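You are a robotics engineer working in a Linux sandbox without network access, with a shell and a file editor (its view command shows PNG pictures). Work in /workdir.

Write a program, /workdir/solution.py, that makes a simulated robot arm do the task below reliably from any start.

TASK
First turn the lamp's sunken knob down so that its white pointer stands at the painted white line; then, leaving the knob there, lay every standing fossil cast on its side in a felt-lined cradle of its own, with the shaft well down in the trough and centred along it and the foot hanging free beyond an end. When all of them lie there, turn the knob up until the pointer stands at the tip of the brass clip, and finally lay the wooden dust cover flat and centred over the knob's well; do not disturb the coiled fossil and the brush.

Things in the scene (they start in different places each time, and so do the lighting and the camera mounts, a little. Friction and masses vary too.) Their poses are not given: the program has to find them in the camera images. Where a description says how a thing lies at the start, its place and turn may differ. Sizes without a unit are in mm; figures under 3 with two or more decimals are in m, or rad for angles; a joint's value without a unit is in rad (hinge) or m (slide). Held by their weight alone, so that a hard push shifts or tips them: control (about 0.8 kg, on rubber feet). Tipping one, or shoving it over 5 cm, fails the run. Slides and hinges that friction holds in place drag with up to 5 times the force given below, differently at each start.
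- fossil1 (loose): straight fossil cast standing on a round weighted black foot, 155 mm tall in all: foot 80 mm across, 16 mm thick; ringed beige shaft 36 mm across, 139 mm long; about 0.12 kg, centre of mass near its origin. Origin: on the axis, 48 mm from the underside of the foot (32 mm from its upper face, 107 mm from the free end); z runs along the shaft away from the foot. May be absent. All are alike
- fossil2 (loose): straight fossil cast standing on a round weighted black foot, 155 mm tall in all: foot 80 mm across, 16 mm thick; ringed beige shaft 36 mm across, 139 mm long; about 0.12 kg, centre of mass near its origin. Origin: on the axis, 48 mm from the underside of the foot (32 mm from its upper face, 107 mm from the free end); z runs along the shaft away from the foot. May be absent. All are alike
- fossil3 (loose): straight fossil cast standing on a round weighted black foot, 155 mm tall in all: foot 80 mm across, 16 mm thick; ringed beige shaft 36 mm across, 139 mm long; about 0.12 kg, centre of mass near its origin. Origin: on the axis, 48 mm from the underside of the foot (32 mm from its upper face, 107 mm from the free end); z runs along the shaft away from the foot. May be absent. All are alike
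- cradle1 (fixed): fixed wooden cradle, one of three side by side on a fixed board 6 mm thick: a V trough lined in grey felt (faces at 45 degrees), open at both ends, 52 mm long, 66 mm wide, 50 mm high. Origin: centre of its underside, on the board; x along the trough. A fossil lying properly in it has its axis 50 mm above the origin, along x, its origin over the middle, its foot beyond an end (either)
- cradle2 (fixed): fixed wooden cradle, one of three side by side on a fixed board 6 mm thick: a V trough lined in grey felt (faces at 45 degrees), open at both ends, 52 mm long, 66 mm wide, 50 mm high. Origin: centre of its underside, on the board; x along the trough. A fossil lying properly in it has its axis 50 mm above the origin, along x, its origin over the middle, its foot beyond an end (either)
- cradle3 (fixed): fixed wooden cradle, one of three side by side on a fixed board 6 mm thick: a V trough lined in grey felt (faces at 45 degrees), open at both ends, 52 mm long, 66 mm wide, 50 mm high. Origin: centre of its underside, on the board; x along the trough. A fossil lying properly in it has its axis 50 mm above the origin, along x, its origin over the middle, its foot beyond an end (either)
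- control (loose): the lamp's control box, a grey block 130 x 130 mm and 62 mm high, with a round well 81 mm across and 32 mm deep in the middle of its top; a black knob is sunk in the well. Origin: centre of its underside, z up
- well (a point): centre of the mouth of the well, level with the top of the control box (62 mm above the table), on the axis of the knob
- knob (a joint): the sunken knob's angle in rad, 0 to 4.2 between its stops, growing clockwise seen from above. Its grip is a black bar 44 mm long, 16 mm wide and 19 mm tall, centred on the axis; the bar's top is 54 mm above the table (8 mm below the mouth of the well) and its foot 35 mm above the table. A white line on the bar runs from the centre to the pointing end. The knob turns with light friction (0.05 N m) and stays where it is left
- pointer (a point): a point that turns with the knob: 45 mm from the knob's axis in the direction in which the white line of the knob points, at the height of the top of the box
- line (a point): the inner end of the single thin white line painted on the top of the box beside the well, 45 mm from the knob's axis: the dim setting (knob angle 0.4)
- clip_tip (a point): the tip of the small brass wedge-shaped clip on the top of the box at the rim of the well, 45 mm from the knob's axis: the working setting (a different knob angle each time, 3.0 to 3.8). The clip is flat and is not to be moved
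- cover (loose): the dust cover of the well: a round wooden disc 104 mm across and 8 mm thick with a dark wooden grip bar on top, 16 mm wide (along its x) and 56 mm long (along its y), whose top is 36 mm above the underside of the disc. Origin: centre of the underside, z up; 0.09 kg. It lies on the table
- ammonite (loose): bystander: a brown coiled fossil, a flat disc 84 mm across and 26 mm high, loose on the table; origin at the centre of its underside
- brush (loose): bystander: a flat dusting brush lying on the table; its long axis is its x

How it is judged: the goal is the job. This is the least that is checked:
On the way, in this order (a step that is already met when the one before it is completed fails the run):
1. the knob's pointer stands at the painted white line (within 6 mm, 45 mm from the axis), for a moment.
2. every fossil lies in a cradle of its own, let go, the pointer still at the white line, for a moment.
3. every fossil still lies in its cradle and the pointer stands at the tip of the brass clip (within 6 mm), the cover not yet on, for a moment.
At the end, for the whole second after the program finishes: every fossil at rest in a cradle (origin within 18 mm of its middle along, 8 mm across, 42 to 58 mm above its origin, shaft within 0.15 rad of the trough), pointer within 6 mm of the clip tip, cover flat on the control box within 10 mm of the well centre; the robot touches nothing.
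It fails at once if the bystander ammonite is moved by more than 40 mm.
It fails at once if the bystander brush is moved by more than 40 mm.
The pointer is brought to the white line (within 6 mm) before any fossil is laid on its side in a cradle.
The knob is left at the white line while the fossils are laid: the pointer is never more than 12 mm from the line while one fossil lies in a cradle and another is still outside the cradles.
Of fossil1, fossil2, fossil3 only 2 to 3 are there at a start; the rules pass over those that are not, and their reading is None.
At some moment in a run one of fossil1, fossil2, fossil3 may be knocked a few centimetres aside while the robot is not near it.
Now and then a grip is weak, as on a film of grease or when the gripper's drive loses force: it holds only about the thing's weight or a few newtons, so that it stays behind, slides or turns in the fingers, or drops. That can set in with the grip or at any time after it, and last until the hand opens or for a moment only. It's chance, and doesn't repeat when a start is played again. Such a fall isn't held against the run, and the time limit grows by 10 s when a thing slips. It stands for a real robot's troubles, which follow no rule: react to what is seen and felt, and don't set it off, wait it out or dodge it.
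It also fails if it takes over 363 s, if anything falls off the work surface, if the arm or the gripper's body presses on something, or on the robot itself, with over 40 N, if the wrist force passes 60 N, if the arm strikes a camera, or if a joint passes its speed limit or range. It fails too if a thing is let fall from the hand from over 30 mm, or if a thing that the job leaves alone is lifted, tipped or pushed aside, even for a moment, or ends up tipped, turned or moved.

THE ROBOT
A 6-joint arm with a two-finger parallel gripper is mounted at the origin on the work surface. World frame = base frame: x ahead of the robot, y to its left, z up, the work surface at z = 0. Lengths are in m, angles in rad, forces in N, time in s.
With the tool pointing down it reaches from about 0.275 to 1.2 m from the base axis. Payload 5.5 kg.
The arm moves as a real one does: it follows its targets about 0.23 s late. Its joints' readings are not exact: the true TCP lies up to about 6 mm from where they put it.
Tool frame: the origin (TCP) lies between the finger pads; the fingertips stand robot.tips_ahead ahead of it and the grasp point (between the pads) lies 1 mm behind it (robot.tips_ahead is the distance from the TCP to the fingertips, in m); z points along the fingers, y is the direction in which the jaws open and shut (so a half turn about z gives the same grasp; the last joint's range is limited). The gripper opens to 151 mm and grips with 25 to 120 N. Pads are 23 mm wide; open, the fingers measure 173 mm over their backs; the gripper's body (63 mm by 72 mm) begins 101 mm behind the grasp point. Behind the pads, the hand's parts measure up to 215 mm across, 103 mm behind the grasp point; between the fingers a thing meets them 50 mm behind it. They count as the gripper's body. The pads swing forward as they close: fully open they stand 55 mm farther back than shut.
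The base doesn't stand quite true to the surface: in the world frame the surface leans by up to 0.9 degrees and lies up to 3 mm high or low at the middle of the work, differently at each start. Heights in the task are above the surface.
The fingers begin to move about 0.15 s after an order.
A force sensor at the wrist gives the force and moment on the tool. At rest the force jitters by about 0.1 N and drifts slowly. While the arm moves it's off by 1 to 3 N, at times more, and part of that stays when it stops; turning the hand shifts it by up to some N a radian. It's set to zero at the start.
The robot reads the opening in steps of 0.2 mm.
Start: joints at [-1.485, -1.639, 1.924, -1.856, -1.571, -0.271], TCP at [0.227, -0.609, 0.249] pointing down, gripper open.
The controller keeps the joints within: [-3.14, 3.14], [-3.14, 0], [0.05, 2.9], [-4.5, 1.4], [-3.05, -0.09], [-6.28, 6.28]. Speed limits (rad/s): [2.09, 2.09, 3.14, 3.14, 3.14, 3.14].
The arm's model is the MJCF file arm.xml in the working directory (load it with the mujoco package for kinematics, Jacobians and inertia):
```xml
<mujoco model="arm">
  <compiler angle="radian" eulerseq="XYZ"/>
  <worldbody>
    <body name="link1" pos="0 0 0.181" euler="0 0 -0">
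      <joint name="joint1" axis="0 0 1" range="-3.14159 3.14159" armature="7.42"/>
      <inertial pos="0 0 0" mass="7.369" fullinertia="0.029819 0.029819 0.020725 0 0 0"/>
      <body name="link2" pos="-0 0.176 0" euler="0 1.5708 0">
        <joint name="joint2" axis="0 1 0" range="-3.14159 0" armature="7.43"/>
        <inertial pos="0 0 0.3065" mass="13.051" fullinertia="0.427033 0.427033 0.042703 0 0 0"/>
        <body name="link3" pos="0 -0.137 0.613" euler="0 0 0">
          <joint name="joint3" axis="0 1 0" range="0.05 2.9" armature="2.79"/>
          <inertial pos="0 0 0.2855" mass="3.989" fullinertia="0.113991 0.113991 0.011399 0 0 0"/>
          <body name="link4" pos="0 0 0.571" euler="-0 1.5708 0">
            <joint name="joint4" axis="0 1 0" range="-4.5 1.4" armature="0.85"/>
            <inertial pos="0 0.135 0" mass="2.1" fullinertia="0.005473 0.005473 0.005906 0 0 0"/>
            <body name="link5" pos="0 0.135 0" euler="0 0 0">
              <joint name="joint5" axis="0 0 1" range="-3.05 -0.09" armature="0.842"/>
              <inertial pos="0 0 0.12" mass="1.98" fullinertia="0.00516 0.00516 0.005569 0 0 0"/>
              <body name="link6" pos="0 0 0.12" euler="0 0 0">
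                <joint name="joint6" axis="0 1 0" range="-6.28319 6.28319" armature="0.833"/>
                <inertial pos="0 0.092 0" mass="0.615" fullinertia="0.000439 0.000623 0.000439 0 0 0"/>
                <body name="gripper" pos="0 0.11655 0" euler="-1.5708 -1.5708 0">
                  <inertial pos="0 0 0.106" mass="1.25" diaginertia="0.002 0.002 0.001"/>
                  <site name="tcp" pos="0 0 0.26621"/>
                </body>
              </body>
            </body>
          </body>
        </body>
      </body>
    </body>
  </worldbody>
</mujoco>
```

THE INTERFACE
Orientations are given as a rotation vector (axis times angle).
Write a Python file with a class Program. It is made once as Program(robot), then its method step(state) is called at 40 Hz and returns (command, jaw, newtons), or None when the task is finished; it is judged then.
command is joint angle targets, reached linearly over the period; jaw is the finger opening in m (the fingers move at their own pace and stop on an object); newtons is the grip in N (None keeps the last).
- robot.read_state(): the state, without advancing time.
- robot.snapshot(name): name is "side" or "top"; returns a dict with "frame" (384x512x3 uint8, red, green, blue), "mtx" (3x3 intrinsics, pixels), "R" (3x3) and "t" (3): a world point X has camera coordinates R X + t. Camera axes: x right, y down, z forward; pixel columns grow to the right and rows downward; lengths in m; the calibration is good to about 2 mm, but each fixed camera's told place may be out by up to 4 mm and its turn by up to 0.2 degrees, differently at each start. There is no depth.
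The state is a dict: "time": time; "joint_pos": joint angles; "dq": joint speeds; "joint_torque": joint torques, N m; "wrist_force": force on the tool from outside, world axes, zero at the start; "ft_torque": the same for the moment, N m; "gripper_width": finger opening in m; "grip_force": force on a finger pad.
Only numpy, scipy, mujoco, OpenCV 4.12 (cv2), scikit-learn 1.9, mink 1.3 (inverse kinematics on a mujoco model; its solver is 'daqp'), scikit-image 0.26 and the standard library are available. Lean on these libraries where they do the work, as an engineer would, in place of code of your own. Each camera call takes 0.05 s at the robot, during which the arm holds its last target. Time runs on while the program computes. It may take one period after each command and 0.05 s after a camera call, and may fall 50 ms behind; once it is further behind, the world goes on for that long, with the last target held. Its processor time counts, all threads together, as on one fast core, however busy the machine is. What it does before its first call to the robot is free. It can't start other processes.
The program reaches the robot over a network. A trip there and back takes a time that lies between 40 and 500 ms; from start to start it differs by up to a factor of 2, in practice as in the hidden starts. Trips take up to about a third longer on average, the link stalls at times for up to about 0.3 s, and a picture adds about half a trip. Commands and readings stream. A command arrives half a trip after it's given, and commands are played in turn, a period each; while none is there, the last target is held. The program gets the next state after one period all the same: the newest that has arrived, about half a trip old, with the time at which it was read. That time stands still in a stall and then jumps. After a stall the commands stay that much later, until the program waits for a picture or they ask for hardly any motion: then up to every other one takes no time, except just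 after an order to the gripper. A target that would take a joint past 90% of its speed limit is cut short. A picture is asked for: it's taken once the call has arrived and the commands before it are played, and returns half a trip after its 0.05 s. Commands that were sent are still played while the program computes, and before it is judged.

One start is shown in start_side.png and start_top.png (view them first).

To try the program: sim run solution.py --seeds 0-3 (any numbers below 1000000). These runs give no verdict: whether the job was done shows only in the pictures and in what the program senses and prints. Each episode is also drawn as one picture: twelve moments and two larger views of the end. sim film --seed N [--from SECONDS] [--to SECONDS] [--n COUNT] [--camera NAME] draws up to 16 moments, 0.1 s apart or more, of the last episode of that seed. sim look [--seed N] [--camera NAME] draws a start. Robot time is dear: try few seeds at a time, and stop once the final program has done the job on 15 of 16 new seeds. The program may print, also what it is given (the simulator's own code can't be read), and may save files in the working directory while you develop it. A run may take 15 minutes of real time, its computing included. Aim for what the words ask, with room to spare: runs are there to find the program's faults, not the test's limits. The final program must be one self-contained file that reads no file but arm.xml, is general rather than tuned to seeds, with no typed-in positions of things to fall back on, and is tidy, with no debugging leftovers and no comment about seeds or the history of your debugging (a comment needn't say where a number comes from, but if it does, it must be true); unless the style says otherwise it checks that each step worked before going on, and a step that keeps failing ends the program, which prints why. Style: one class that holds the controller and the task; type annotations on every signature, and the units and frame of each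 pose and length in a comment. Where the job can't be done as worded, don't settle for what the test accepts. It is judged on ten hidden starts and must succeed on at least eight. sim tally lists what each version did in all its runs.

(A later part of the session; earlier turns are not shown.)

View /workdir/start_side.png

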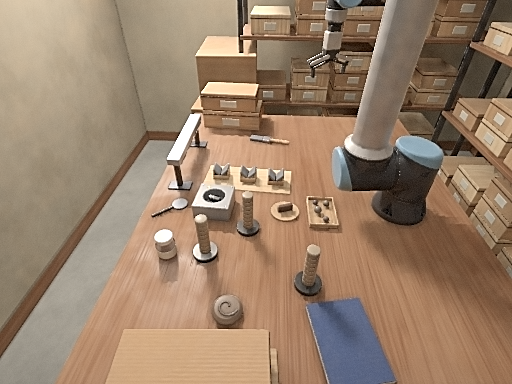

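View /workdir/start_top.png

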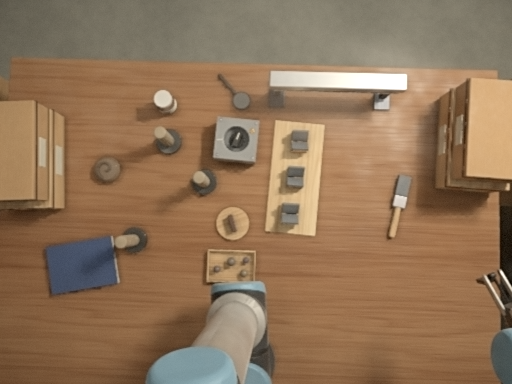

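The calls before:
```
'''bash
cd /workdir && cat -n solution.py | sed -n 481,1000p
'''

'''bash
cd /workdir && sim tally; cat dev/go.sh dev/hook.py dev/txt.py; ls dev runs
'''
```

```text
   481	        for _ in range(len(self.stands) + 2):
   482	            spot = spots[amount.argmax()]
   483	            amount[np.linalg.norm(spots - spot, axis=1) < 0.08] = 0
   484	            guesses = [self._pose((*spot[:2], self._table_height(spot))) @ turn for turn in turns]
   485	            fits += [self._fit(self.shapes[name], guess, self.views, (0.012, 0.012, 0.014, 0.3, 0.3, 0.3))
   486	                     for guess in self._search(self.shapes[name], guesses, shifts, self.views, 2)]
   487	        return [fits[i] for i in np.argsort([-score for _, score in fits])]
   488	
   489	    # ------------------------------------------------------------------ planning
   490	
   491	    def _seat(self, cradle: Array, end: int = 1) -> Array:
   492	        """Pose (world frame) of a fossil lying in a cradle with its foot at the cradle's +x or -x end.
   493	
   494	        It is a little towards that end, because a centred foot clears the cradle by only 6 mm.
   495	        """
   496	        return cradle @ self._pose((0.004 * end, 0, SEAT_HEIGHT), (0, -end * np.pi / 2, 0))
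   497	
   498	    @staticmethod
   499	    def _lies_in(fossil: Array, cradle: Array) -> bool:
   500	        """Whether a fossil lies well down and centred in a cradle (poses in the world frame)."""
   501	        local = np.linalg.inv(cradle) @ fossil
   502	        return bool(np.all(np.abs(local[:3, 3] - SEAT_HEIGHT * UP) < (0.010, 0.006, 0.012))
   503	                    and abs(local[0, 2]) > np.cos(0.14))
   504	
   505	    def _loose_fossils(self) -> list[int]:
   506	        """Indices of the fossils that lie in no cradle."""
   507	        return [index for index, fossil in enumerate(self.fossils)
   508	                if not any(self._lies_in(fossil, cradle) for cradle in self.cradles)]
   509	
   510	    def _free_cradles(self) -> list[Array]:
   511	        """Poses (world frame) of the cradles in which no fossil lies."""
   512	        return [cradle for cradle in self.cradles
   513	                if not any(self._lies_in(fossil, cradle) for fossil in self.fossils)]
   514	
   515	    def _obstacles(self, fossils: list[Array]) -> Array:
   516	        """Points (m, world frame) on the control, the cover, the cradles and these fossils."""
   517	        things = [("control", self.control), ("cover", self.cover),
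   518	                  *(("cradle", pose) for pose in self.cradles), *(("fossil", pose) for pose in fossils)]
   519	        return np.concatenate([self._apply(pose, self.clouds[name]) for name, pose in things])
   520	
   521	    def _clearance(self, tcp: Array, opening: float, obstacles: Array, held: Array | None = None) -> float:
   522	        """Gap (m) from the hand at a pose (world frame), and a fossil held in it (pose in the tool
   523	        frame), to the obstacle points (m, world frame) and from the hand to the table."""
   524	        half = opening / 2
   525	        hand = np.array([  # blocks: centre and half size (m, tool frame)
   526	            [(0, 0, -0.003), (0.012, half + 0.009, 0.018)], [(0, 0, -0.031), (0.014, half + 0.024, 0.010)],
   527	            [(0, 0, -0.075), (0.022, half + 0.033, 0.034)], [(0, 0, -0.185), (0.036, 0.042, 0.085)],
   528	            [(0, 0, -0.360), (0.060, 0.060, 0.090)]])
   529	        local = self._apply(np.linalg.inv(tcp), obstacles)
   530	        gap = np.linalg.norm((np.abs(local - hand[:, :1]) - hand[:, 1:]).clip(0), axis=2).min()
   531	        centres = self._apply(tcp, hand[:, 0])
   532	        above = centres[:, 2] - hand[:, 1] @ np.abs(tcp[2, :3]) - self._table_height(centres)
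   533	        gap = min(gap, 3 * above.min())
   534	        if held is not None:
   535	            local = self._apply(np.linalg.inv(tcp @ held), obstacles)
   536	            radial = np.linalg.norm(local[:, :2], axis=1)
   537	            for radius, middle, half in ((0.040, -0.040, 0.008), (0.018, 0.0375, 0.0695)):  # m, fossil frame
   538	                gap = min(gap, np.hypot((radial - radius).clip(0), (np.abs(local[:, 2] - middle) - half).clip(0)).min())
   539	        return float(gap)
   540	
   541	    def _plan_pick(self, choices: list[int]) -> tuple[int, Array, float, Array]:
   542	        """The first of the fossils that can be taken: its index, the TCP pose (world frame) and the
   543	        opening (m) to grasp it with, and its pose (world frame) in a cradle."""
   544	        for (margin, opening), index in product(((0.018, 0.070), (0.008, 0.054), (0.002, 0.048)), choices):
   545	            obstacles = self._obstacles(self.fossils[:index] + self.fossils[index + 1:])
   546	            for grasp in self._grasps(self.fossils[index]):
   547	                if all(self._clearance(self._backed(grasp, back), opening, obstacles) > margin
   548	                       for back in (0.0, 0.03, 0.06, 0.09)):
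   549	                    if (seat := self._choose_seat(index, grasp)) is not None:
   550	                        return index, grasp, opening, seat
   551	        raise RuntimeError("no fossil can be reached")
   552	
   553	    def _grasps(self, fossil: Array) -> list[Array]:
   554	        """TCP poses (world frame), best first, that take a fossil (pose, world frame) by its free end.
   555	
   556	        A hand that slants towards the foot comes from above whether the fossil stands or lies.
   557	        """
   558	        grasps, costs = [], []
   559	        for slant, around, along, depth in product(  # rad from the shaft, rad about it, m, m
   560	                (0.96, 1.25, 1.55), np.arange(36) * np.pi / 18, (0.0, 0.02, -0.012), (0.003, -0.004)):
   561	            grasp = (fossil @ self._pose((SHAFT_GRIP + along) * UP, (0, 0, around))
   562	                     @ self._pose(turn=(0, np.pi - slant, 0)) @ self._pose(depth * UP))
   563	            wrist = grasp[:2, 3] - WRIST_BEHIND * grasp[:2, 2]
   564	            if grasp[2, 2] < -0.5 and 0.38 < np.hypot(*wrist) < 1.0 and (along >= 0 or slant > 1.5):
   565	                # Best is a level jaw axis, and a hand that leans the way it will at the cradle.
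   566	                grasps.append(grasp)
   567	                costs.append(3 * abs(grasp[2, 1]) - 0.5 * grasp[:3, 2] @ self.cradles[0][:3, 0]
   568	                             + slant + 30 * abs(along) - 50 * depth)
   569	        return [grasps[i] for i in np.argsort(costs)]
   570	
   571	    def _choose_seat(self, index: int, grasp: Array) -> Array | None:
   572	        """Pose (world frame) in a free cradle to which a grasp (world frame) can bring a fossil.
   573	
   574	        The cradles nearest the base are used, the outer of them first, so as not to pass over full ones.
   575	        """
   576	        held = np.linalg.inv(grasp) @ self.fossils[index]
   577	        others = self.fossils[:index] + self.fossils[index + 1:]
   578	        obstacles = self._obstacles(others)
   579	        free = self._free_cradles()
   580	        outward = list(np.argsort([np.hypot(*cradle[:2, 3]) for cradle in free]))
   581	        needed = len(self._loose_fossils())
   582	        for choice in outward[:needed][::-1] + outward[needed:]:
   583	            seat = self._seat(free[choice])  # its x points up: roll it until the hand comes from above
   584	            seat = seat @ self._pose(turn=(0, 0, np.pi - np.arctan2(held[2, 1], held[2, 0])))
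   585	            tcp = seat @ np.linalg.inv(held)
   586	            if (all(np.linalg.norm(pose[:3, 3] - seat[:3, 3]) > 0.075 for pose in others)
   587	                    and np.hypot(*self._backed(tcp, WRIST_BEHIND)[:2, 3]) > 0.38
   588	                    and self._clearance(tcp, 0.058, obstacles) > 0.008):
   589	                return seat
   590	        return None
   591	
   592	    def _plan_carry(self, held: Array, goal: Array) -> list[Array]:
   593	        """Joint paths (rad), up and across, that take the held fossil (pose in the tool frame) to above
   594	        a goal pose (world frame). Even if it swings down in the fingers it clears the control."""
   595	        obstacles, start = self._obstacles(self.fossils), self._tcp(self.joints)
   596	        end = goal @ np.linalg.inv(held)
   597	        widest, paths = 0.0, []
   598	        for height, long_way in product((0.20, 0.23, 0.27, 0.32), (False, True)):  # m, world z of the TCP
   599	            lifted = self._raised(start, max(height - start[2, 3], 0.0))
   600	            poses = self._between(lifted, self._raised(end, height - end[2, 3]), held[:3, 3], True, long_way)
   601	            poses = self._skirting(poses, held)
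   602	            gap = min(self._clearance(pose, SHAFT_WIDTH, obstacles, held) for pose in poses)
   603	            if gap > widest:
   604	                with suppress(RuntimeError):
   605	                    up = self._solve(self.joints, self._between(start, lifted))
   606	                    widest, paths = gap, [up, self._solve(up[-1], poses)]
   607	            if widest > 0.022:
   608	                break
   609	        if not paths:
   610	            raise RuntimeError("there is no clear way to carry the fossil")
   611	        return paths
   612	
   613	    def _skirting(self, poses: list[Array], held: Array) -> list[Array]:
   614	        """TCP poses (world frame) bent so that the held fossil (pose in the tool frame) passes on the
   615	        base's side of the control: one that fell on the control could bounce off the table."""
   616	        offsets = np.array([(pose @ held - self.control)[:2, 3] for pose in poses])  # m, world frame
   617	        if offsets[0, 1] * offsets[-1, 1] > 0:
   618	            return poses
   619	        abreast = np.abs(offsets[:, 1]).argmin()
   620	        bend = np.sin(np.linspace(0, np.pi, len(poses)))
   621	        bend *= max(offsets[abreast, 0] + 0.15, 0.0) / max(bend[abreast], 0.8)
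   622	        return [self._pose((-inward, 0, 0)) @ pose for inward, pose in zip(bend, poses)]
   623	
   624	    def _between(self, start: Array, end: Array, pivot: Sequence[float] = (0, 0, 0), arc: bool = False,
   625	                 long_way: bool = False) -> list[Array]:
   626	        """TCP poses (world frame) from start to end, the hand swinging the short way as it rolls.
   627	
   628	        The point `pivot` (m, tool frame) moves on a line, or with `arc` around the base.
   629	        """
   630	        swing = Rotation.align_vectors([end[:3, 2]], [start[:3, 2]])[0]
   631	        roll = self._yaw(start[:3, :3].T @ swing.inv().as_matrix() @ end[:3, :3])
   632	        roll -= np.copysign(2 * np.pi, roll) * long_way
   633	        first, last = (self._apply(pose, np.array(pivot)) for pose in (start, end))
   634	        count = int(max(np.linalg.norm(last - first) / 0.025, swing.magnitude() / 0.1, abs(roll) / 0.15)) + 3
   635	        places = np.linspace(first, last, count)
   636	        if arc:
   637	            radii = np.linspace(np.hypot(*first[:2]), np.hypot(*last[:2]), count)
   638	            bearings = np.linspace(np.arctan2(first[1], first[0]), np.arctan2(last[1], last[0]), count)
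   639	            places[:, :2] = np.column_stack([radii * np.cos(bearings), radii * np.sin(bearings)])
   640	        return [self._pose(place, share * swing.as_rotvec()) @ self._pose(-start[:3, 3]) @ start
   641	                @ self._pose(turn=(0, 0, share * roll)) @ self._pose(-np.array(pivot))
   642	                for place, share in zip(places, np.linspace(0, 1, count))]
   643	
   644	    def _tcp(self, joints: Array) -> Array:
   645	        """TCP pose (world frame) at these joint angles (rad)."""
   646	        self.arm.update(joints)
   647	        return self.arm.get_transform_frame_to_world("tcp", "site").as_matrix()
   648	
   649	    def _solve(self, joints: Array, poses: list[Array]) -> Array:
   650	        """Joint angles (rad) that pass through TCP poses (world frame), starting from `joints`."""
   651	        self.arm.update(joints)
   652	        path = []
   653	        for pose in poses:
   654	            self.reach_task.set_target(mink.SE3.from_matrix(pose))
   655	            for _ in range(10):
   656	                if np.linalg.norm(self.reach_task.compute_error(self.arm)) < 5e-5:
   657	                    break
   658	                self.arm.integrate_inplace(
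   659	                    mink.solve_ik(self.arm, [self.reach_task], 1.0, "daqp", 1e-6, limits=self.joint_limits), 1.0)
   660	            else:
   661	                raise RuntimeError("a pose is out of the arm's reach")
   662	            path.append(self.arm.q)
   663	        return np.array(path)
   664	
   665	    def _downward(self, position: Array, heading: float) -> Array:
   666	        """TCP pose pointing down at a position (m), the pads along `heading` (rad), in the parent frame."""
   667	        return self._pose(position, (0, 0, heading)) @ self._pose(turn=(np.pi, 0, 0))
   668	
   669	    def _raised(self, pose: Array, height: float) -> Array:
   670	        """A pose (world frame) moved up by `height` (m)."""
   671	        return self._pose(height * UP) @ pose
   672	
   673	    def _backed(self, tcp: Array, distance: float) -> Array:
   674	        """A TCP pose (world frame) drawn back along the fingers by `distance` (m)."""
   675	        return tcp @ self._pose(-distance * UP)
   676	
   677	    def _at_travel_height(self, tcp: Array) -> Array:
   678	        """A TCP pose (world frame) raised, if need be, to the travel height."""
   679	        return self._raised(tcp, max(TRAVEL_HEIGHT - tcp[2, 3], 0.0))
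   680	
   681	    def _aligned(self, pose: Array, position: Array, axis: Array) -> Array:
   682	        """A pose moved to a position (m) and turned the least that puts its z along `axis` (world frame)."""
   683	        swing = Rotation.align_vectors([axis], [pose[:3, 2]])[0].as_rotvec()
   684	        return self._pose(position, swing) @ self._pose(-pose[:3, 3]) @ pose
   685	
   686	    # ------------------------------------------------------------------ moving
   687	
   688	    def _wait(self, seconds: float) -> Steps:
   689	        """Hold the last target."""
   690	        for _ in range(round(seconds / PERIOD)):
   691	            yield self.joints, self.opening, self.newtons
   692	
   693	    def _settle(self) -> Steps:
   694	        """Wait until the arm is read to have arrived."""
   695	        for _ in range(round(2.0 / PERIOD)):
   696	            yield from self._wait(PERIOD)
   697	            if np.abs(self.state["joint_pos"] - self.joints).max() < 6e-4:
   698	                return
   699	
   700	    def _duration(self, path: Array, speed: float) -> float:
   701	        """Time (s) for a joint path (rad) at a mean TCP speed (m/s), the joints well within their limits."""
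   702	        length = np.linalg.norm(self._tcp(path[-1])[:3, 3] - self._tcp(path[0])[:3, 3])
   703	        fastest = (np.abs(np.diff(path, axis=0)) / SPEED_LIMITS).max() * (len(path) - 1)
   704	        return 0.25 + max(length / speed, fastest / 0.35)
< truncated lines 225-294 >
..._close(self, width: float, newtons: float) -> Steps:
   775	        """Grip with a force (N) and check that the fingers stop on something `width` (m) wide."""
   776	        self.newtons = newtons
   777	        while self.opening > width - 0.004:  # gently, so that the thing is not struck
   778	            self.opening -= 0.04 * PERIOD
   779	            yield from self._wait(PERIOD)
   780	        self.opening = 0.0
   781	        for _ in range(round(2.0 / PERIOD)):
   782	            yield from self._wait(PERIOD)
   783	            if self.state["grip_force"] > newtons / 2:
   784	                break
   785	        yield from self._wait(0.3)
   786	        reading, force = self.state["gripper_width"], self.state["grip_force"]
   787	        if not -0.006 < reading - width < 0.003 or force < newtons / 2:  # the pads give a little
   788	            raise RuntimeError(f"the fingers closed to {1000 * reading:.0f} mm with {force:.0f} N")
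   789	        self.gripped = width
   790	
   791	    def _let_go(self) -> Steps:
   792	        """Open the fingers if they hold anything, and draw them back if they are low."""
   793	        self.gripped = None
   794	        if self.opening == 0.0 and self.state["gripper_width"] > 0.005:
   795	            self.opening = self.state["gripper_width"]
   796	            wide = self.opening + (0.024 if self.opening > 0.028 else 0.017)
   797	            while self.opening < wide:
   798	                self.opening += 0.03 * PERIOD
   799	                yield from self._wait(PERIOD)
   800	            for _ in range(round(2.0 / PERIOD)):
   801	                yield from self._wait(PERIOD)
   802	                if self.state["gripper_width"] > wide - 0.002:
   803	                    break
   804	        tcp = self._tcp(self.joints)
   805	        if tcp[2, 3] < TRAVEL_HEIGHT - 0.01:
   806	            yield from self._move(self._backed(tcp, 0.045), 0.06, limit=45.0)
   807	
   808	    # ------------------------------------------------------------------ shapes
   809	
   810	    @staticmethod
   811	    def _pose(position: Sequence[float] = (0, 0, 0), turn: Sequence[float] = (0, 0, 0)) -> Array:
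   812	        """A pose from a position (m) and a rotation vector (rad), both in the parent frame."""
   813	        pose = np.eye(4)
   814	        pose[:3, :3] = Rotation.from_rotvec(turn).as_matrix()
   815	        pose[:3, 3] = position
   816	        return pose
   817	
   818	    @staticmethod
   819	    def _apply(pose: Array, points: Array) -> Array:
   820	        """Points (m) of a pose's own frame, in its parent frame."""
   821	        return points @ pose[:3, :3].T + pose[:3, 3]
   822	
   823	    @staticmethod
   824	    def _yaw(pose: Array) -> float:
   825	        """Heading (rad, world frame) of a pose's x axis."""
   826	        return float(np.arctan2(pose[1, 0], pose[0, 0]))
   827	
   828	    @staticmethod
   829	    def _part(corners: Array, contrast: Sequence[float]) -> Part:
   830	        """The convex part with these corners (m, thing frame)."""
   831	        planes = np.unique(ConvexHull(corners).equations.round(7), axis=0)
   832	        return corners, planes, np.array(contrast)
   833	
   834	    def _disc(self, radius: float, low: float, high: float, contrast: Sequence[float]) -> Part:
   835	        """A cylinder about the z axis between two heights (m, thing frame)."""
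   836	        around = np.linspace(0, 2 * np.pi, 32, endpoint=False)
   837	        return self._part(np.array([(radius * np.cos(a), radius * np.sin(a), z)
   838	                                    for z in (low, high) for a in around]), contrast)
   839	
   840	    def _block(self, low: Sequence[float], high: Sequence[float], contrast: Sequence[float]) -> Part:
   841	        """A block between two opposite corners (m, thing frame)."""
   842	        return self._part(np.array(list(product(*zip(low, high)))), contrast)
   843	
   844	    def _build_shapes(self) -> dict[str, list[Part]]:
   845	        """The visible parts of each thing (m, its own frame)."""
   846	        plate = [(-0.004, 0.0205), (0.0255, 0.050), (0.032, 0.0435), (0.0025, 0.014)]  # (y, z)
   847	        link = [(x, 0.0237 + 0.0085 * np.cos(a), z + 0.0085 * np.sin(a))  # tool frame, fingers shut
   848	                for x in (0.018, 0.020) for z in (-0.131, -0.051) for a in np.arange(16) * np.pi / 8]
   849	        bar = self._block((-0.008, -0.028, 0.008), (0.008, 0.028, 0.036), DARK)
   850	        return {
   851	            "hand": [*(self._part(np.array(link) * (1, side, 1), SILVER) for side in (-1, 1)),
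   852	                     self._block((0.015, -0.0335, -0.2285), (0.017, 0.0335, -0.159), SILVER)],
   853	            "fossil": [self._disc(0.040, -0.048, -0.032, BLACK), self._disc(0.018, -0.032, 0.1065, BEIGE),
   854	                       self._disc(0.018, 0.1068, 0.107, PALE), self._disc(0.040, -0.0484, -0.0483, CREASE)],
   855	            "control": [self._block((-0.065, -0.065, 0.003), (0.065, 0.065, 0.062), GREY),
   856	                        self._disc(0.0405, 0.0621, 0.0622, DARK)],
   857	            "board": [self._block((-0.079, -0.179, 0.005), (0.079, 0.179, BOARD_TOP), PALE)],
   858	            "cover": [self._disc(0.052, 0.006, 0.008, PALE), bar],
   859	            "cover on control": [self._disc(0.052, 0.003, 0.008, WOOD), bar],
   860	            "cradle": [self._part(np.array([(x, side * y, z) for x in (-0.026, 0.026) for y, z in plate]), GREY)
   861	                       for side in (-1, 1)],
   862	        }
   863	
   864	    @staticmethod
   865	    def _cloud(parts: list[Part]) -> Array:
   866	        """Points (m, thing frame) about 12 mm apart that fill the outside of a thing."""
   867	        shares = np.linspace(0, 1, 14)[:, None, None]
   868	        points = []
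   869	        for corners, _, _ in parts:
   870	            edges = corners[ConvexHull(corners).simplices]
   871	            for first, second in combinations(range(3), 2):
   872	                points.append((edges[:, first] * shares + edges[:, second] * (1 - shares)).reshape(-1, 3))
   873	        cloud = np.concatenate(points)
   874	        return cloud[np.unique((cloud / 0.012).round(), axis=0, return_index=True)[1]]
   875	
   876	    # ------------------------------------------------------------------ outline fitting
   877	
   878	    @staticmethod
   879	    def _prepare(shot: dict[str, Any]) -> View:
   880	        """A snapshot with fine and coarse images of log brightness, redness and yellowness."""
   881	        red, green, blue = np.moveaxis(shot["frame"].astype(np.float32), 2, 0)
   882	        luma = 0.3 * red + 0.59 * green + 0.11 * blue
   883	        level = cv2.GaussianBlur(luma, (0, 0), 1.2) + 12
   884	        features = np.dstack([np.log(luma + 40) * 1.3, (red - green) / level, (green - blue) / level])
   885	        return {**shot, "luma": luma, "fine": cv2.GaussianBlur(features, (0, 0), 0.6),
   886	                "coarse": cv2.GaussianBlur(features, (0, 0), 1.4)}
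   887	
   888	    @staticmethod
   889	    def _project(view: View, points: Array) -> Array:
   890	        """Pixels of points (m, world frame)."""
   891	        rays = points @ (view["mtx"] @ view["R"]).T + view["mtx"] @ view["t"]
   892	        return (rays[..., :2] / rays[..., 2:]).astype(np.float32)
   893	
   894	    def _outline(self, parts: list[Part], pose: Array, view: View, spacing: float) -> Outline:
   895	        """Samples, `spacing` pixels apart, of the outlines of a thing that it doesn't hide itself."""
   896	        eye = self._apply(np.linalg.inv(pose), -view["R"].T @ view["t"])  # m, thing frame
   897	        samples, total = [], 0.0
   898	        for index, (corners, _, contrast) in enumerate(parts):
   899	            pixels = self._project(view, self._apply(pose, corners))
   900	            hull = cv2.convexHull(pixels, returnPoints=False)[:, 0]
   901	            loop = np.append(hull, hull[0])
   902	            sides = np.diff(pixels[loop], axis=0)
   903	            lengths = np.linalg.norm(sides, axis=1) + 1e-9
   904	            reach = np.append(0, np.cumsum(lengths))
   905	            at = np.arange(spacing / 2, reach[-1], spacing)
   906	            side = np.searchsorted(reach, at) - 1
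   907	            share = ((at - reach[side]) / lengths[side])[:, None]
   908	            points = corners[loop[side]] * (1 - share) + corners[loop[side + 1]] * share
   909	            normals = sides[side][:, ::-1] * (1, -1) / lengths[side, None]
   910	            seen = points[:, :2] @ eye[:2] > 0 if tuple(contrast) == CREASE else np.ones(len(points), bool)
   911	            for other, (_, planes, _) in enumerate(parts):
   912	                if other != index:
   913	                    depth = points @ planes[:, :3].T + planes[:, 3] + 2e-4
   914	                    rate = (eye - points) @ planes[:, :3].T + 1e-12
   915	                    enter = np.where(rate < 0, -depth / rate, 0).max(1).clip(0)
   916	                    seen &= enter >= np.where(rate > 0, -depth / rate, 1).min(1)
   917	            count = int(seen.sum())
   918	            total += np.sqrt(count) * (tuple(contrast) != CREASE)
   919	            samples.append((points[seen], normals[seen], np.tile(contrast, (count, 1)),
   920	                            np.full(count, 1 / np.sqrt(max(count, 1)))))
   921	        points, normals, contrasts, shares = map(np.concatenate, zip(*samples))
   922	        return points, normals.astype(np.float32), contrasts.astype(np.float32), shares / total
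   923	
   924	    def _match(self, view: View, outline: Outline, points: Array, level: str) -> Array:
   925	        """Score (-1 to 1) of each placement of an outline's points (m, world frame) in a view."""
   926	        _, normals, contrasts, shares = outline
   927	        pixels = self._project(view, points)
   928	        step = normals * (1.0 if level == "fine" else 1.8)
   929	        along = step[:, ::-1] * np.float32((1, -1))
   930	        outer, inner, ahead, behind = (
   931	            cv2.remap(view[level], pixels + offset, None, cv2.INTER_LINEAR, borderMode=cv2.BORDER_REPLICATE)
   932	            for offset in (step, -step, along, -along))
   933	        rise = outer - inner
   934	        response = np.einsum("npc,pc->np", rise, contrasts[:, :3]) + np.abs(rise[..., 0]) * contrasts[:, 3]
   935	        crosswise = np.abs(ahead - behind)[..., 0] * (np.abs(contrasts[:, 0]) + contrasts[:, 3])
   936	        return (response / (0.7 + np.abs(response) + 3 * crosswise)) @ shares
   937	
   938	    def _misfit(self, values: Array, motions: Array, pose: Array, views: list[View],
   939	                outlines: list[Outline], level: str) -> Array:
   940	        """Negated scores of a pose (world frame) changed by batches of `motions`, as in `_fit`."""
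   941	        change = values.T @ motions
   942	        turns = (Rotation.from_rotvec(change[:, 3:6]).as_matrix() @ pose[:3, :3]).transpose(0, 2, 1)
   943	        scores = []
   944	        for index, (view, outline) in enumerate(zip(views, outlines)):
   945	            origins = pose[:3, 3] + change[:, :3] + index * change[:, 6:] * view["R"][0]
   946	            scores.append(self._match(view, outline, outline[0] @ turns + origins[:, None], level))
   947	        return -np.mean(scores, axis=0)
   948	
   949	    def _fit(self, parts: list[Part], pose: Array, views: list[View],
   950	             span: Sequence[float], axes: Array | None = None) -> tuple[Array, float]:
   951	        """The best pose (world frame) near a guess, and its score.
   952	
   953	        `span` bounds the shift along (m) and the turn about (rad) the x, y and z axes of the world,
   954	        or of the pose `axes` (world frame). A second view may disagree sideways by a few mm.
   955	        """
   956	        limits = np.append(span, 0.004 * (len(views) - 1))
   957	        free = np.flatnonzero(limits)
   958	        basis = np.eye(3) if axes is None else axes[:3, :3].T
   959	        motions = block_diag(basis, basis, 1.0)[free]  # rows of shift, turn and disagreement
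   960	        for level, spacing in (("coarse", 2.5), ("fine", 1.5)):
   961	            outlines = [self._outline(parts, pose, view, spacing) for view in views]
   962	            best = differential_evolution(
   963	                partial(self._misfit, motions=motions, pose=pose, views=views, outlines=outlines, level=level),
   964	                [(-limit, limit) for limit in limits[free]], popsize=10, maxiter=45, tol=0.002,
   965	                recombination=0.9, polish=False, vectorized=True, updating="deferred", rng=0)
   966	            change = best.x @ motions
   967	            pose = self._pose(pose[:3, 3] + change[:3], change[3:6]) @ self._pose(-pose[:3, 3]) @ pose
   968	            limits = np.minimum(limits, (0.004, 0.004, 0.004, 0.1, 0.1, 0.1, 0.004))
   969	        return pose, float(-best.fun)
   970	
   971	    def _search(self, parts: list[Part], guesses: list[Array], shifts: Array, views: list[View],
   972	                count: int) -> list[Array]:
   973	        """The best separate poses (world frame) among the guesses moved by the shifts (m, world)."""
   974	        scores = np.zeros((len(guesses), len(shifts)))
   975	        for row, pose in zip(scores, guesses):
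   976	            for view in views:
   977	                outline = self._outline(parts, pose, view, 3.5)
   978	                points = self._apply(pose, outline[0]).astype(np.float32) + shifts[:, None].astype(np.float32)
   979	                row += self._match(view, outline, points, "coarse")
   980	        places = np.array(guesses)[:, None, :3, 3] + shifts
   981	        found = []
   982	        for _ in range(count):
   983	            guess, shift = np.unravel_index(scores.argmax(), scores.shape)
   984	            found.append(self._pose(shifts[shift]) @ guesses[guess])
   985	            scores[np.linalg.norm((places - places[guess, shift])[..., :2], axis=2) < 0.04] = -np.inf
   986	        return found
   987	
   988	    def _scan(self, name: str, height: float, yaws: Sequence[float], count: int) -> list[tuple[Array, float]]:
   989	        """Likely poses (world frame), best first, of an upright thing anywhere in front of the arm.
   990	
   991	        `height` (m) is that of its origin above the table; `yaws` (rad) are the headings to try.
   992	        """
   993	        tile = 0.14  # m
   994	        steps = np.arange(-tile / 2, tile / 2, 0.007)
   995	        shifts = np.array(list(product(steps, steps, [0.0])))
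   996	        guesses = [self._pose((x, y, height), (0, 0, yaw))
   997	                   for x in np.arange(0.28, 0.9, tile) for y in np.arange(-0.56, 0.6, tile) for yaw in yaws
   998	                   if np.hypot(x, y) < 1.0]
   999	        span = (0.012, 0.012, 0.016, 0, 0, 0.3 if len(yaws) > 1 else 0)
  1000	        fits = [self._fit(self.shapes[name], pose, self.views, span)
```

```text
version 1, dev/probe.py: 4 runs, on seeds 0-3; peak wrist force 0 N, highest fall 0 mm, largest shift of a thing to be left alone 0 mm
version 2, dev/probe.py: 28 runs, on seeds 4-31; peak wrist force 0 N, highest fall 0 mm, largest shift of a thing to be left alone 0 mm
version 3, dev/probe2.py: 1 runs, on seeds 1; peak wrist force 1 N, highest fall 0 mm, largest shift of a thing to be left alone 0 mm
version 4, dev/dbg.py: 1 runs, on seeds 0; peak wrist force 2 N, highest fall 0 mm, largest shift of a thing to be left alone 0 mm
version 5, dev/dbg.py: 1 runs, on seeds 0; peak wrist force 15 N, highest fall 2 mm, largest shift of a thing to be left alone 0 mm
version 6, dev/dbg.py: 5 runs, on seeds 1-5; peak wrist force 23 N, highest fall 0 mm, largest shift of a thing to be left alone 0 mm
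version 7, dev/dbg.py: 6 runs, on seeds 0-5; peak wrist force 21 N, highest fall 0 mm, largest shift of a thing to be left alone 0 mm
version 8, dev/dbg.py: 1 runs, on seeds 1; peak wrist force 15 N, highest fall 0 mm, largest shift of a thing to be left alone 0 mm
version 9, dev/dbg.py: 6 runs, on seeds 6-11; peak wrist force 12 N, highest fall 79 mm, largest shift of a thing to be left alone 0 mm
version 10, dev/dbg.py: 6 runs, on seeds 6-11; peak wrist force 13 N, highest fall 639 mm, largest shift of a thing to be left alone 0 mm
version 11, dev/dbg.py: 6 runs, on seeds 100-105; peak wrist force 33 N, highest fall 19 mm, largest shift of a thing to be left alone 0 mm
The program as it stands hasn't run.
#!/bin/bash
cd /workdir; mkdir -p runs; cat solution.py dev/hook.py $2 > dev/dbg.py
sim run dev/dbg.py --seeds $1 | tee runs/last.txt
python - <<'P'
import re,json,os
m=json.load(open('runs/ids.json')) if os.path.exists('runs/ids.json') else {}
for b in re.split(r'(?m)^(?=seed \d+:)',open('runs/last.txt').read()):
    a=re.match(r'seed (\d+):',b); i=re.search(r'ID (\w+)',b)
    if a and i: m[a[1]]=i[1]
json.dump(m,open('runs/ids.json','w'))
P

import pickle, hashlib, inspect
np.set_printoptions(precision=3,suppress=True,linewidth=200)
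_Base=Program
class Program(_Base):
    def __init__(s,r):
        s.log=[]; s.looks=[]; s.txt=[]; s.id=None
        super().__init__(r)
    def say(s,*a): s.txt.append('%.1f '%s.state['time']+' '.join(map(str,a)))
    def step(s,st):
        try: c=super().step(st)
        except BaseException: s.dump(); raise
        s.log.append(np.r_[st['time'],st['joint_pos'],st['wrist_force'],st['ft_torque'],st['gripper_width'],st['grip_force'],s.joints,s.opening])
        if c is None or len(s.log)%200==0: s.dump()
        return c
    def dump(s):
        pickle.dump(dict(log=np.array(s.log),txt=s.txt,table=s.table,cradles=s.cradles,control=s.control,cover=s.cover,stands=s.stands),open(f'/workdir/runs/{s.id}.pkl','wb'))
    def _look(s):
        V=super()._look()
        if s.id is None: s.id=hashlib.md5(V[0]['R'].tobytes()).hexdigest()[:6]; print('ID',s.id)
        pickle.dump([{k:v[k] for k in('frame','mtx','R','t')} for v in V],open(f'/workdir/runs/{s.id}_{len(s.looks)}.pkl','wb'))
        s.say('look',len(s.looks),inspect.currentframe().f_back.f_code.co_name); s.looks.append(1); return V
    def _fit(s,parts,pose,views,span,axes=None):
        P,sc=super()._fit(parts,pose,views,span,axes); fn=inspect.currentframe().f_back.f_code.co_name
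        if fn in('_calibrate','_fossil_in_hand','_lay_cover','_track_fossils','_cover_in_hand') or (fn in('_cradled_fossils','_hunt','_find_cover') and sc>.25):
            s.say('  fit',fn,P[:3,3],'d',((P-pose)[:3,3]*1e3).round(1),'dz',P[:3,2]-pose[:3,2],'sc %.2f'%sc)
        return P,sc
    def _read_dial(s):
        h=super()._read_dial(); s.say('dial',{k:round(v,3) for k,v in h.items()},(s.control[:3,3]*1e3).round(1),round(s._yaw(s.control),3)); return h
    def _find_fossils(s):
        super()._find_fossils()
        for f in s.fossils:
            L=min((np.linalg.inv(c)@f for c in s.cradles),key=lambda L:np.linalg.norm(L[:2,3]))
            s.say('fossil',f[:3,3],f[:3,2],*(['IN',(L[:3,3]*1e3).round(1),L[:3,2]] if np.linalg.norm(L[:2,3])<.05 else []))
    def _find_cover(s):
        super()._find_cover(); s.say('cover',((s.cover-s.control)[:3,3]*1e3).round(1),s.cover[:3,2])
    def _touch_down(s,*a):
        z=s._tcp(s.joints)[2,3]; n=len(s.log); r=yield from super()._touch_down(*a)
        F=np.array(s.log[n:])[:,9]; s.say('touch after %.1f mm, peak %.1f end %.1f'%((z-s._tcp(s.joints)[2,3])*1e3,F.max()-F[10],F[-1]-F[10])); return r
    def _close(s,*a):
        f=s.state['wrist_force'].copy(); yield from super()._close(*a); s.say('closed %.1f mm %.0f N dF'%(s.state['gripper_width']*1e3,s.state['grip_force']),(s.state['wrist_force']-f).round(1))
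    def _retry(s,a,name,tries=TRIES):
        yield from super()._retry(a,name,tries)
import sys,json,pickle
m=json.load(open('/workdir/runs/ids.json'))
for s in sys.argv[1:]:
    d=pickle.load(open(f'/workdir/runs/{m[s]}.pkl','rb')); print('== seed',s,'table',d['table']); print('\n'.join(d['txt']))
dev:
dbg.py
exp1.py
exp2.py
exp3.py
go.sh
head.py
hook.py
lg.py
lk.py
main.py
mk.py
off.py
probe.py
probe2.py
sol_prev.py
t1.py
t10.py
t11.py
t12.py
t13.py
t14.py
t15.py
t16.py
t17.py
t18.py
t19.py
t2.py
t20.py
t21.py
t22.py
t23.py
t24.py
t3.py
t4.py
t5.py
t6.py
t7.py
t8.py
t9.py
txt.py
v.py
v2.py
v3.py
vis.py

runs:
0e98d5.pkl
0e98d5_0.pkl
0e98d5_1.pkl
0e98d5_10.pkl
0e98d5_11.pkl
0e98d5_12.pkl
0e98d5_13.pkl
0e98d5_14.pkl
0e98d5_15.pkl
0e98d5_16.pkl
0e98d5_17.pkl
0e98d5_18.pkl
0e98d5_19.pkl
0e98d5_2.pkl
0e98d5_20.pkl
0e98d5_21.pkl
0e98d5_22.pkl
0e98d5_23.pkl
0e98d5_24.pkl
0e98d5_25.pkl
0e98d5_26.pkl
0e98d5_27.pkl
0e98d5_28.pkl
0e98d5_29.pkl
0e98d5_3.pkl
0e98d5_30.pkl
0e98d5_31.pkl
0e98d5_32.pkl
0e98d5_33.pkl
0e98d5_34.pkl
0e98d5_35.pkl
0e98d5_36.pkl
0e98d5_37.pkl
0e98d5_4.pkl
0e98d5_5.pkl
0e98d5_6.pkl
0e98d5_7.pkl
0e98d5_8.pkl
0e98d5_9.pkl
146467.pkl
146467_0.pkl
146467_1.pkl
146467_10.pkl
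146467_11.pkl
146467_12.pkl
146467_13.pkl
146467_14.pkl
146467_15.pkl
146467_16.pkl
146467_17.pkl
146467_18.pkl
146467_2.pkl
146467_3.pkl
146467_4.pkl
146467_5.pkl
146467_6.pkl
146467_7.pkl
146467_8.pkl
146467_9.pkl
146467_exp.pkl
20fcf7.pkl
20fcf7_0.pkl
20fcf7_1.pkl
20fcf7_10.pkl
20fcf7_11.pkl
20fcf7_12.pkl
20fcf7_13.pkl
20fcf7_14.pkl
20fcf7_15.pkl
20fcf7_16.pkl
20fcf7_17.pkl
20fcf7_2.pkl
20fcf7_3.pkl
20fcf7_4.pkl
20fcf7_5.pkl
20fcf7_6.pkl
20fcf7_7.pkl
20fcf7_8.pkl
20fcf7_9.pkl
24ddd3.pkl
24ddd3_0.pkl
24ddd3_1.pkl
24ddd3_10.pkl
24ddd3_11.pkl
24ddd3_12.pkl
24ddd3_13.pkl
24ddd3_2.pkl
24ddd3_3.pkl
24ddd3_4.pkl
24ddd3_5.pkl
24ddd3_6.pkl
24ddd3_7.pkl
24ddd3_8.pkl
24ddd3_9.pkl
309536.pkl
309536_0.pkl
309536_1.pkl
309536_10.pkl
309536_11.pkl
309536_12.pkl
309536_13.pkl
309536_14.pkl
309536_15.pkl
309536_2.pkl
309536_3.pkl
309536_4.pkl
309536_5.pkl
309536_6.pkl
309536_7.pkl
309536_8.pkl
309536_9.pkl
3178eb.pkl
3178eb_0.pkl
3178eb_1.pkl
3178eb_10.pkl
3178eb_11.pkl
3178eb_12.pkl
3178eb_13.pkl
3178eb_14.pkl
3178eb_15.pkl
3178eb_16.pkl
3178eb_17.pkl
3178eb_2.pkl
3178eb_3.pkl
3178eb_4.pkl
3178eb_5.pkl
3178eb_6.pkl
3178eb_7.pkl
3178eb_8.pkl
3178eb_9.pkl
3178eb_exp.pkl
4a530c.pkl
4a530c_0.pkl
4a530c_1.pkl
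4a530c_10.pkl
4a530c_11.pkl
4a530c_12.pkl
4a530c_13.pkl
4a530c_14.pkl
4a530c_15.pkl
4a530c_16.pkl
4a530c_17.pkl
4a530c_18.pkl
4a530c_19.pkl
4a530c_2.pkl
4a530c_20.pkl
4a530c_21.pkl
4a530c_22.pkl
4a530c_23.pkl
4a530c_24.pkl
4a530c_25.pkl
4a530c_26.pkl
4a530c_27.pkl
4a530c_28.pkl
4a530c_29.pkl
4a530c_3.pkl
4a530c_30.pkl
4a530c_31.pkl
4a530c_32.pkl
4a530c_33.pkl
4a530c_34.pkl
4a530c_35.pkl
4a530c_36.pkl
4a530c_37.pkl
4a530c_38.pkl
4a530c_39.pkl
4a530c_4.pkl
4a530c_40.pkl
4a530c_41.pkl
4a530c_5.pkl
4a530c_6.pkl
4a530c_7.pkl
4a530c_8.pkl
4a530c_9.pkl
64ddf5.pkl
64ddf5_0.pkl
64ddf5_1.pkl
64ddf5_10.pkl
64ddf5_11.pkl
64ddf5_12.pkl
64ddf5_13.pkl
64ddf5_14.pkl
64ddf5_15.pkl
64ddf5_2.pkl
64ddf5_3.pkl
64ddf5_4.pkl
64ddf5_5.pkl
64ddf5_6.pkl
64ddf5_7.pkl
64ddf5_8.pkl
64ddf5_9.pkl
64ddf5_exp.pkl
6eb2f5.pkl
6eb2f5_0.pkl
6eb2f5_1.pkl
6eb2f5_10.pkl
6eb2f5_11.pkl
6eb2f5_2.pkl
6eb2f5_3.pkl
6eb2f5_4.pkl
6eb2f5_5.pkl
6eb2f5_6.pkl
6eb2f5_7.pkl
6eb2f5_8.pkl
6eb2f5_9.pkl
78eece.pkl
78eece_0.pkl
78eece_1.pkl
78eece_10.pkl
78eece_11.pkl
78eece_12.pkl
78eece_13.pkl
78eece_14.pkl
78eece_15.pkl
78eece_16.pkl
78eece_2.pkl
78eece_3.pkl
78eece_4.pkl
78eece_5.pkl
78eece_6.pkl
78eece_7.pkl
78eece_8.pkl
78eece_9.pkl
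aa977a.pkl
aa977a_0.pkl
aa977a_1.pkl
aa977a_10.pkl
aa977a_11.pkl
aa977a_12.pkl
aa977a_13.pkl
aa977a_14.pkl
aa977a_15.pkl
aa977a_16.pkl
aa977a_17.pkl
aa977a_18.pkl
aa977a_19.pkl
aa977a_2.pkl
aa977a_3.pkl
aa977a_4.pkl
aa977a_5.pkl
aa977a_6.pkl
aa977a_7.pkl
aa977a_8.pkl
aa977a_9.pkl
c18a68.pkl
c18a68_0.pkl
c18a68_1.pkl
c18a68_10.pkl
c18a68_11.pkl
c18a68_12.pkl
c18a68_13.pkl
c18a68_14.pkl
c18a68_2.pkl
c18a68_3.pkl
c18a68_4.pkl
c18a68_5.pkl
c18a68_6.pkl
c18a68_7.pkl
c18a68_8.pkl
c18a68_9.pkl
c18a68_exp.pkl
ca5e79.pkl
ca5e79_0.pkl
ca5e79_1.pkl
ca5e79_10.pkl
ca5e79_11.pkl
ca5e79_12.pkl
ca5e79_13.pkl
ca5e79_14.pkl
ca5e79_2.pkl
ca5e79_3.pkl
ca5e79_4.pkl
ca5e79_5.pkl
ca5e79_6.pkl
ca5e79_7.pkl
ca5e79_8.pkl
ca5e79_9.pkl
cb133b.pkl
cb133b_0.pkl
cb133b_1.pkl
cb133b_10.pkl
cb133b_11.pkl
cb133b_12.pkl
cb133b_13.pkl
cb133b_2.pkl
cb133b_3.pkl
cb133b_4.pkl
cb133b_5.pkl
cb133b_6.pkl
cb133b_7.pkl
cb133b_8.pkl
cb133b_9.pkl
ce9c4b.pkl
ce9c4b_0.pkl
ce9c4b_1.pkl
ce9c4b_2.pkl
ce9c4b_3.pkl
ce9c4b_4.pkl
ce9c4b_5.pkl
ce9c4b_6.pkl
ce9c4b_7.pkl
ce9c4b_8.pkl
ce9c4b_9.pkl
e7a05f.pkl
e7a05f_0.pkl
e7a05f_1.pkl
e7a05f_2.pkl
e7a05f_3.pkl
e7a05f_4.pkl
e7a05f_5.pkl
e7a05f_6.pkl
e7a05f_7.pkl
e7a05f_8.pkl
e9bd78.pkl
e9bd78_0.pkl
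e9bd78_1.pkl
e9bd78_10.pkl
e9bd78_11.pkl
e9bd78_12.pkl
e9bd78_13.pkl
e9bd78_14.pkl
e9bd78_15.pkl
e9bd78_16.pkl
e9bd78_17.pkl
e9bd78_18.pkl
e9bd78_19.pkl
e9bd78_2.pkl
e9bd78_3.pkl
e9bd78_4.pkl
e9bd78_5.pkl
e9bd78_6.pkl
e9bd78_7.pkl
e9bd78_8.pkl
e9bd78_9.pkl
f85f1b.pkl
f85f1b_0.pkl
f85f1b_1.pkl
f85f1b_10.pkl
f85f1b_11.pkl
f85f1b_12.pkl
f85f1b_13.pkl
f85f1b_14.pkl
f85f1b_2.pkl
f85f1b_3.pkl
f85f1b_4.pkl
f85f1b_5.pkl
f85f1b_6.pkl
f85f1b_7.pkl
f85f1b_8.pkl
f85f1b_9.pkl
f85f1b_exp.pkl
ids.json
last.txt
n.txt
t4.txt
```

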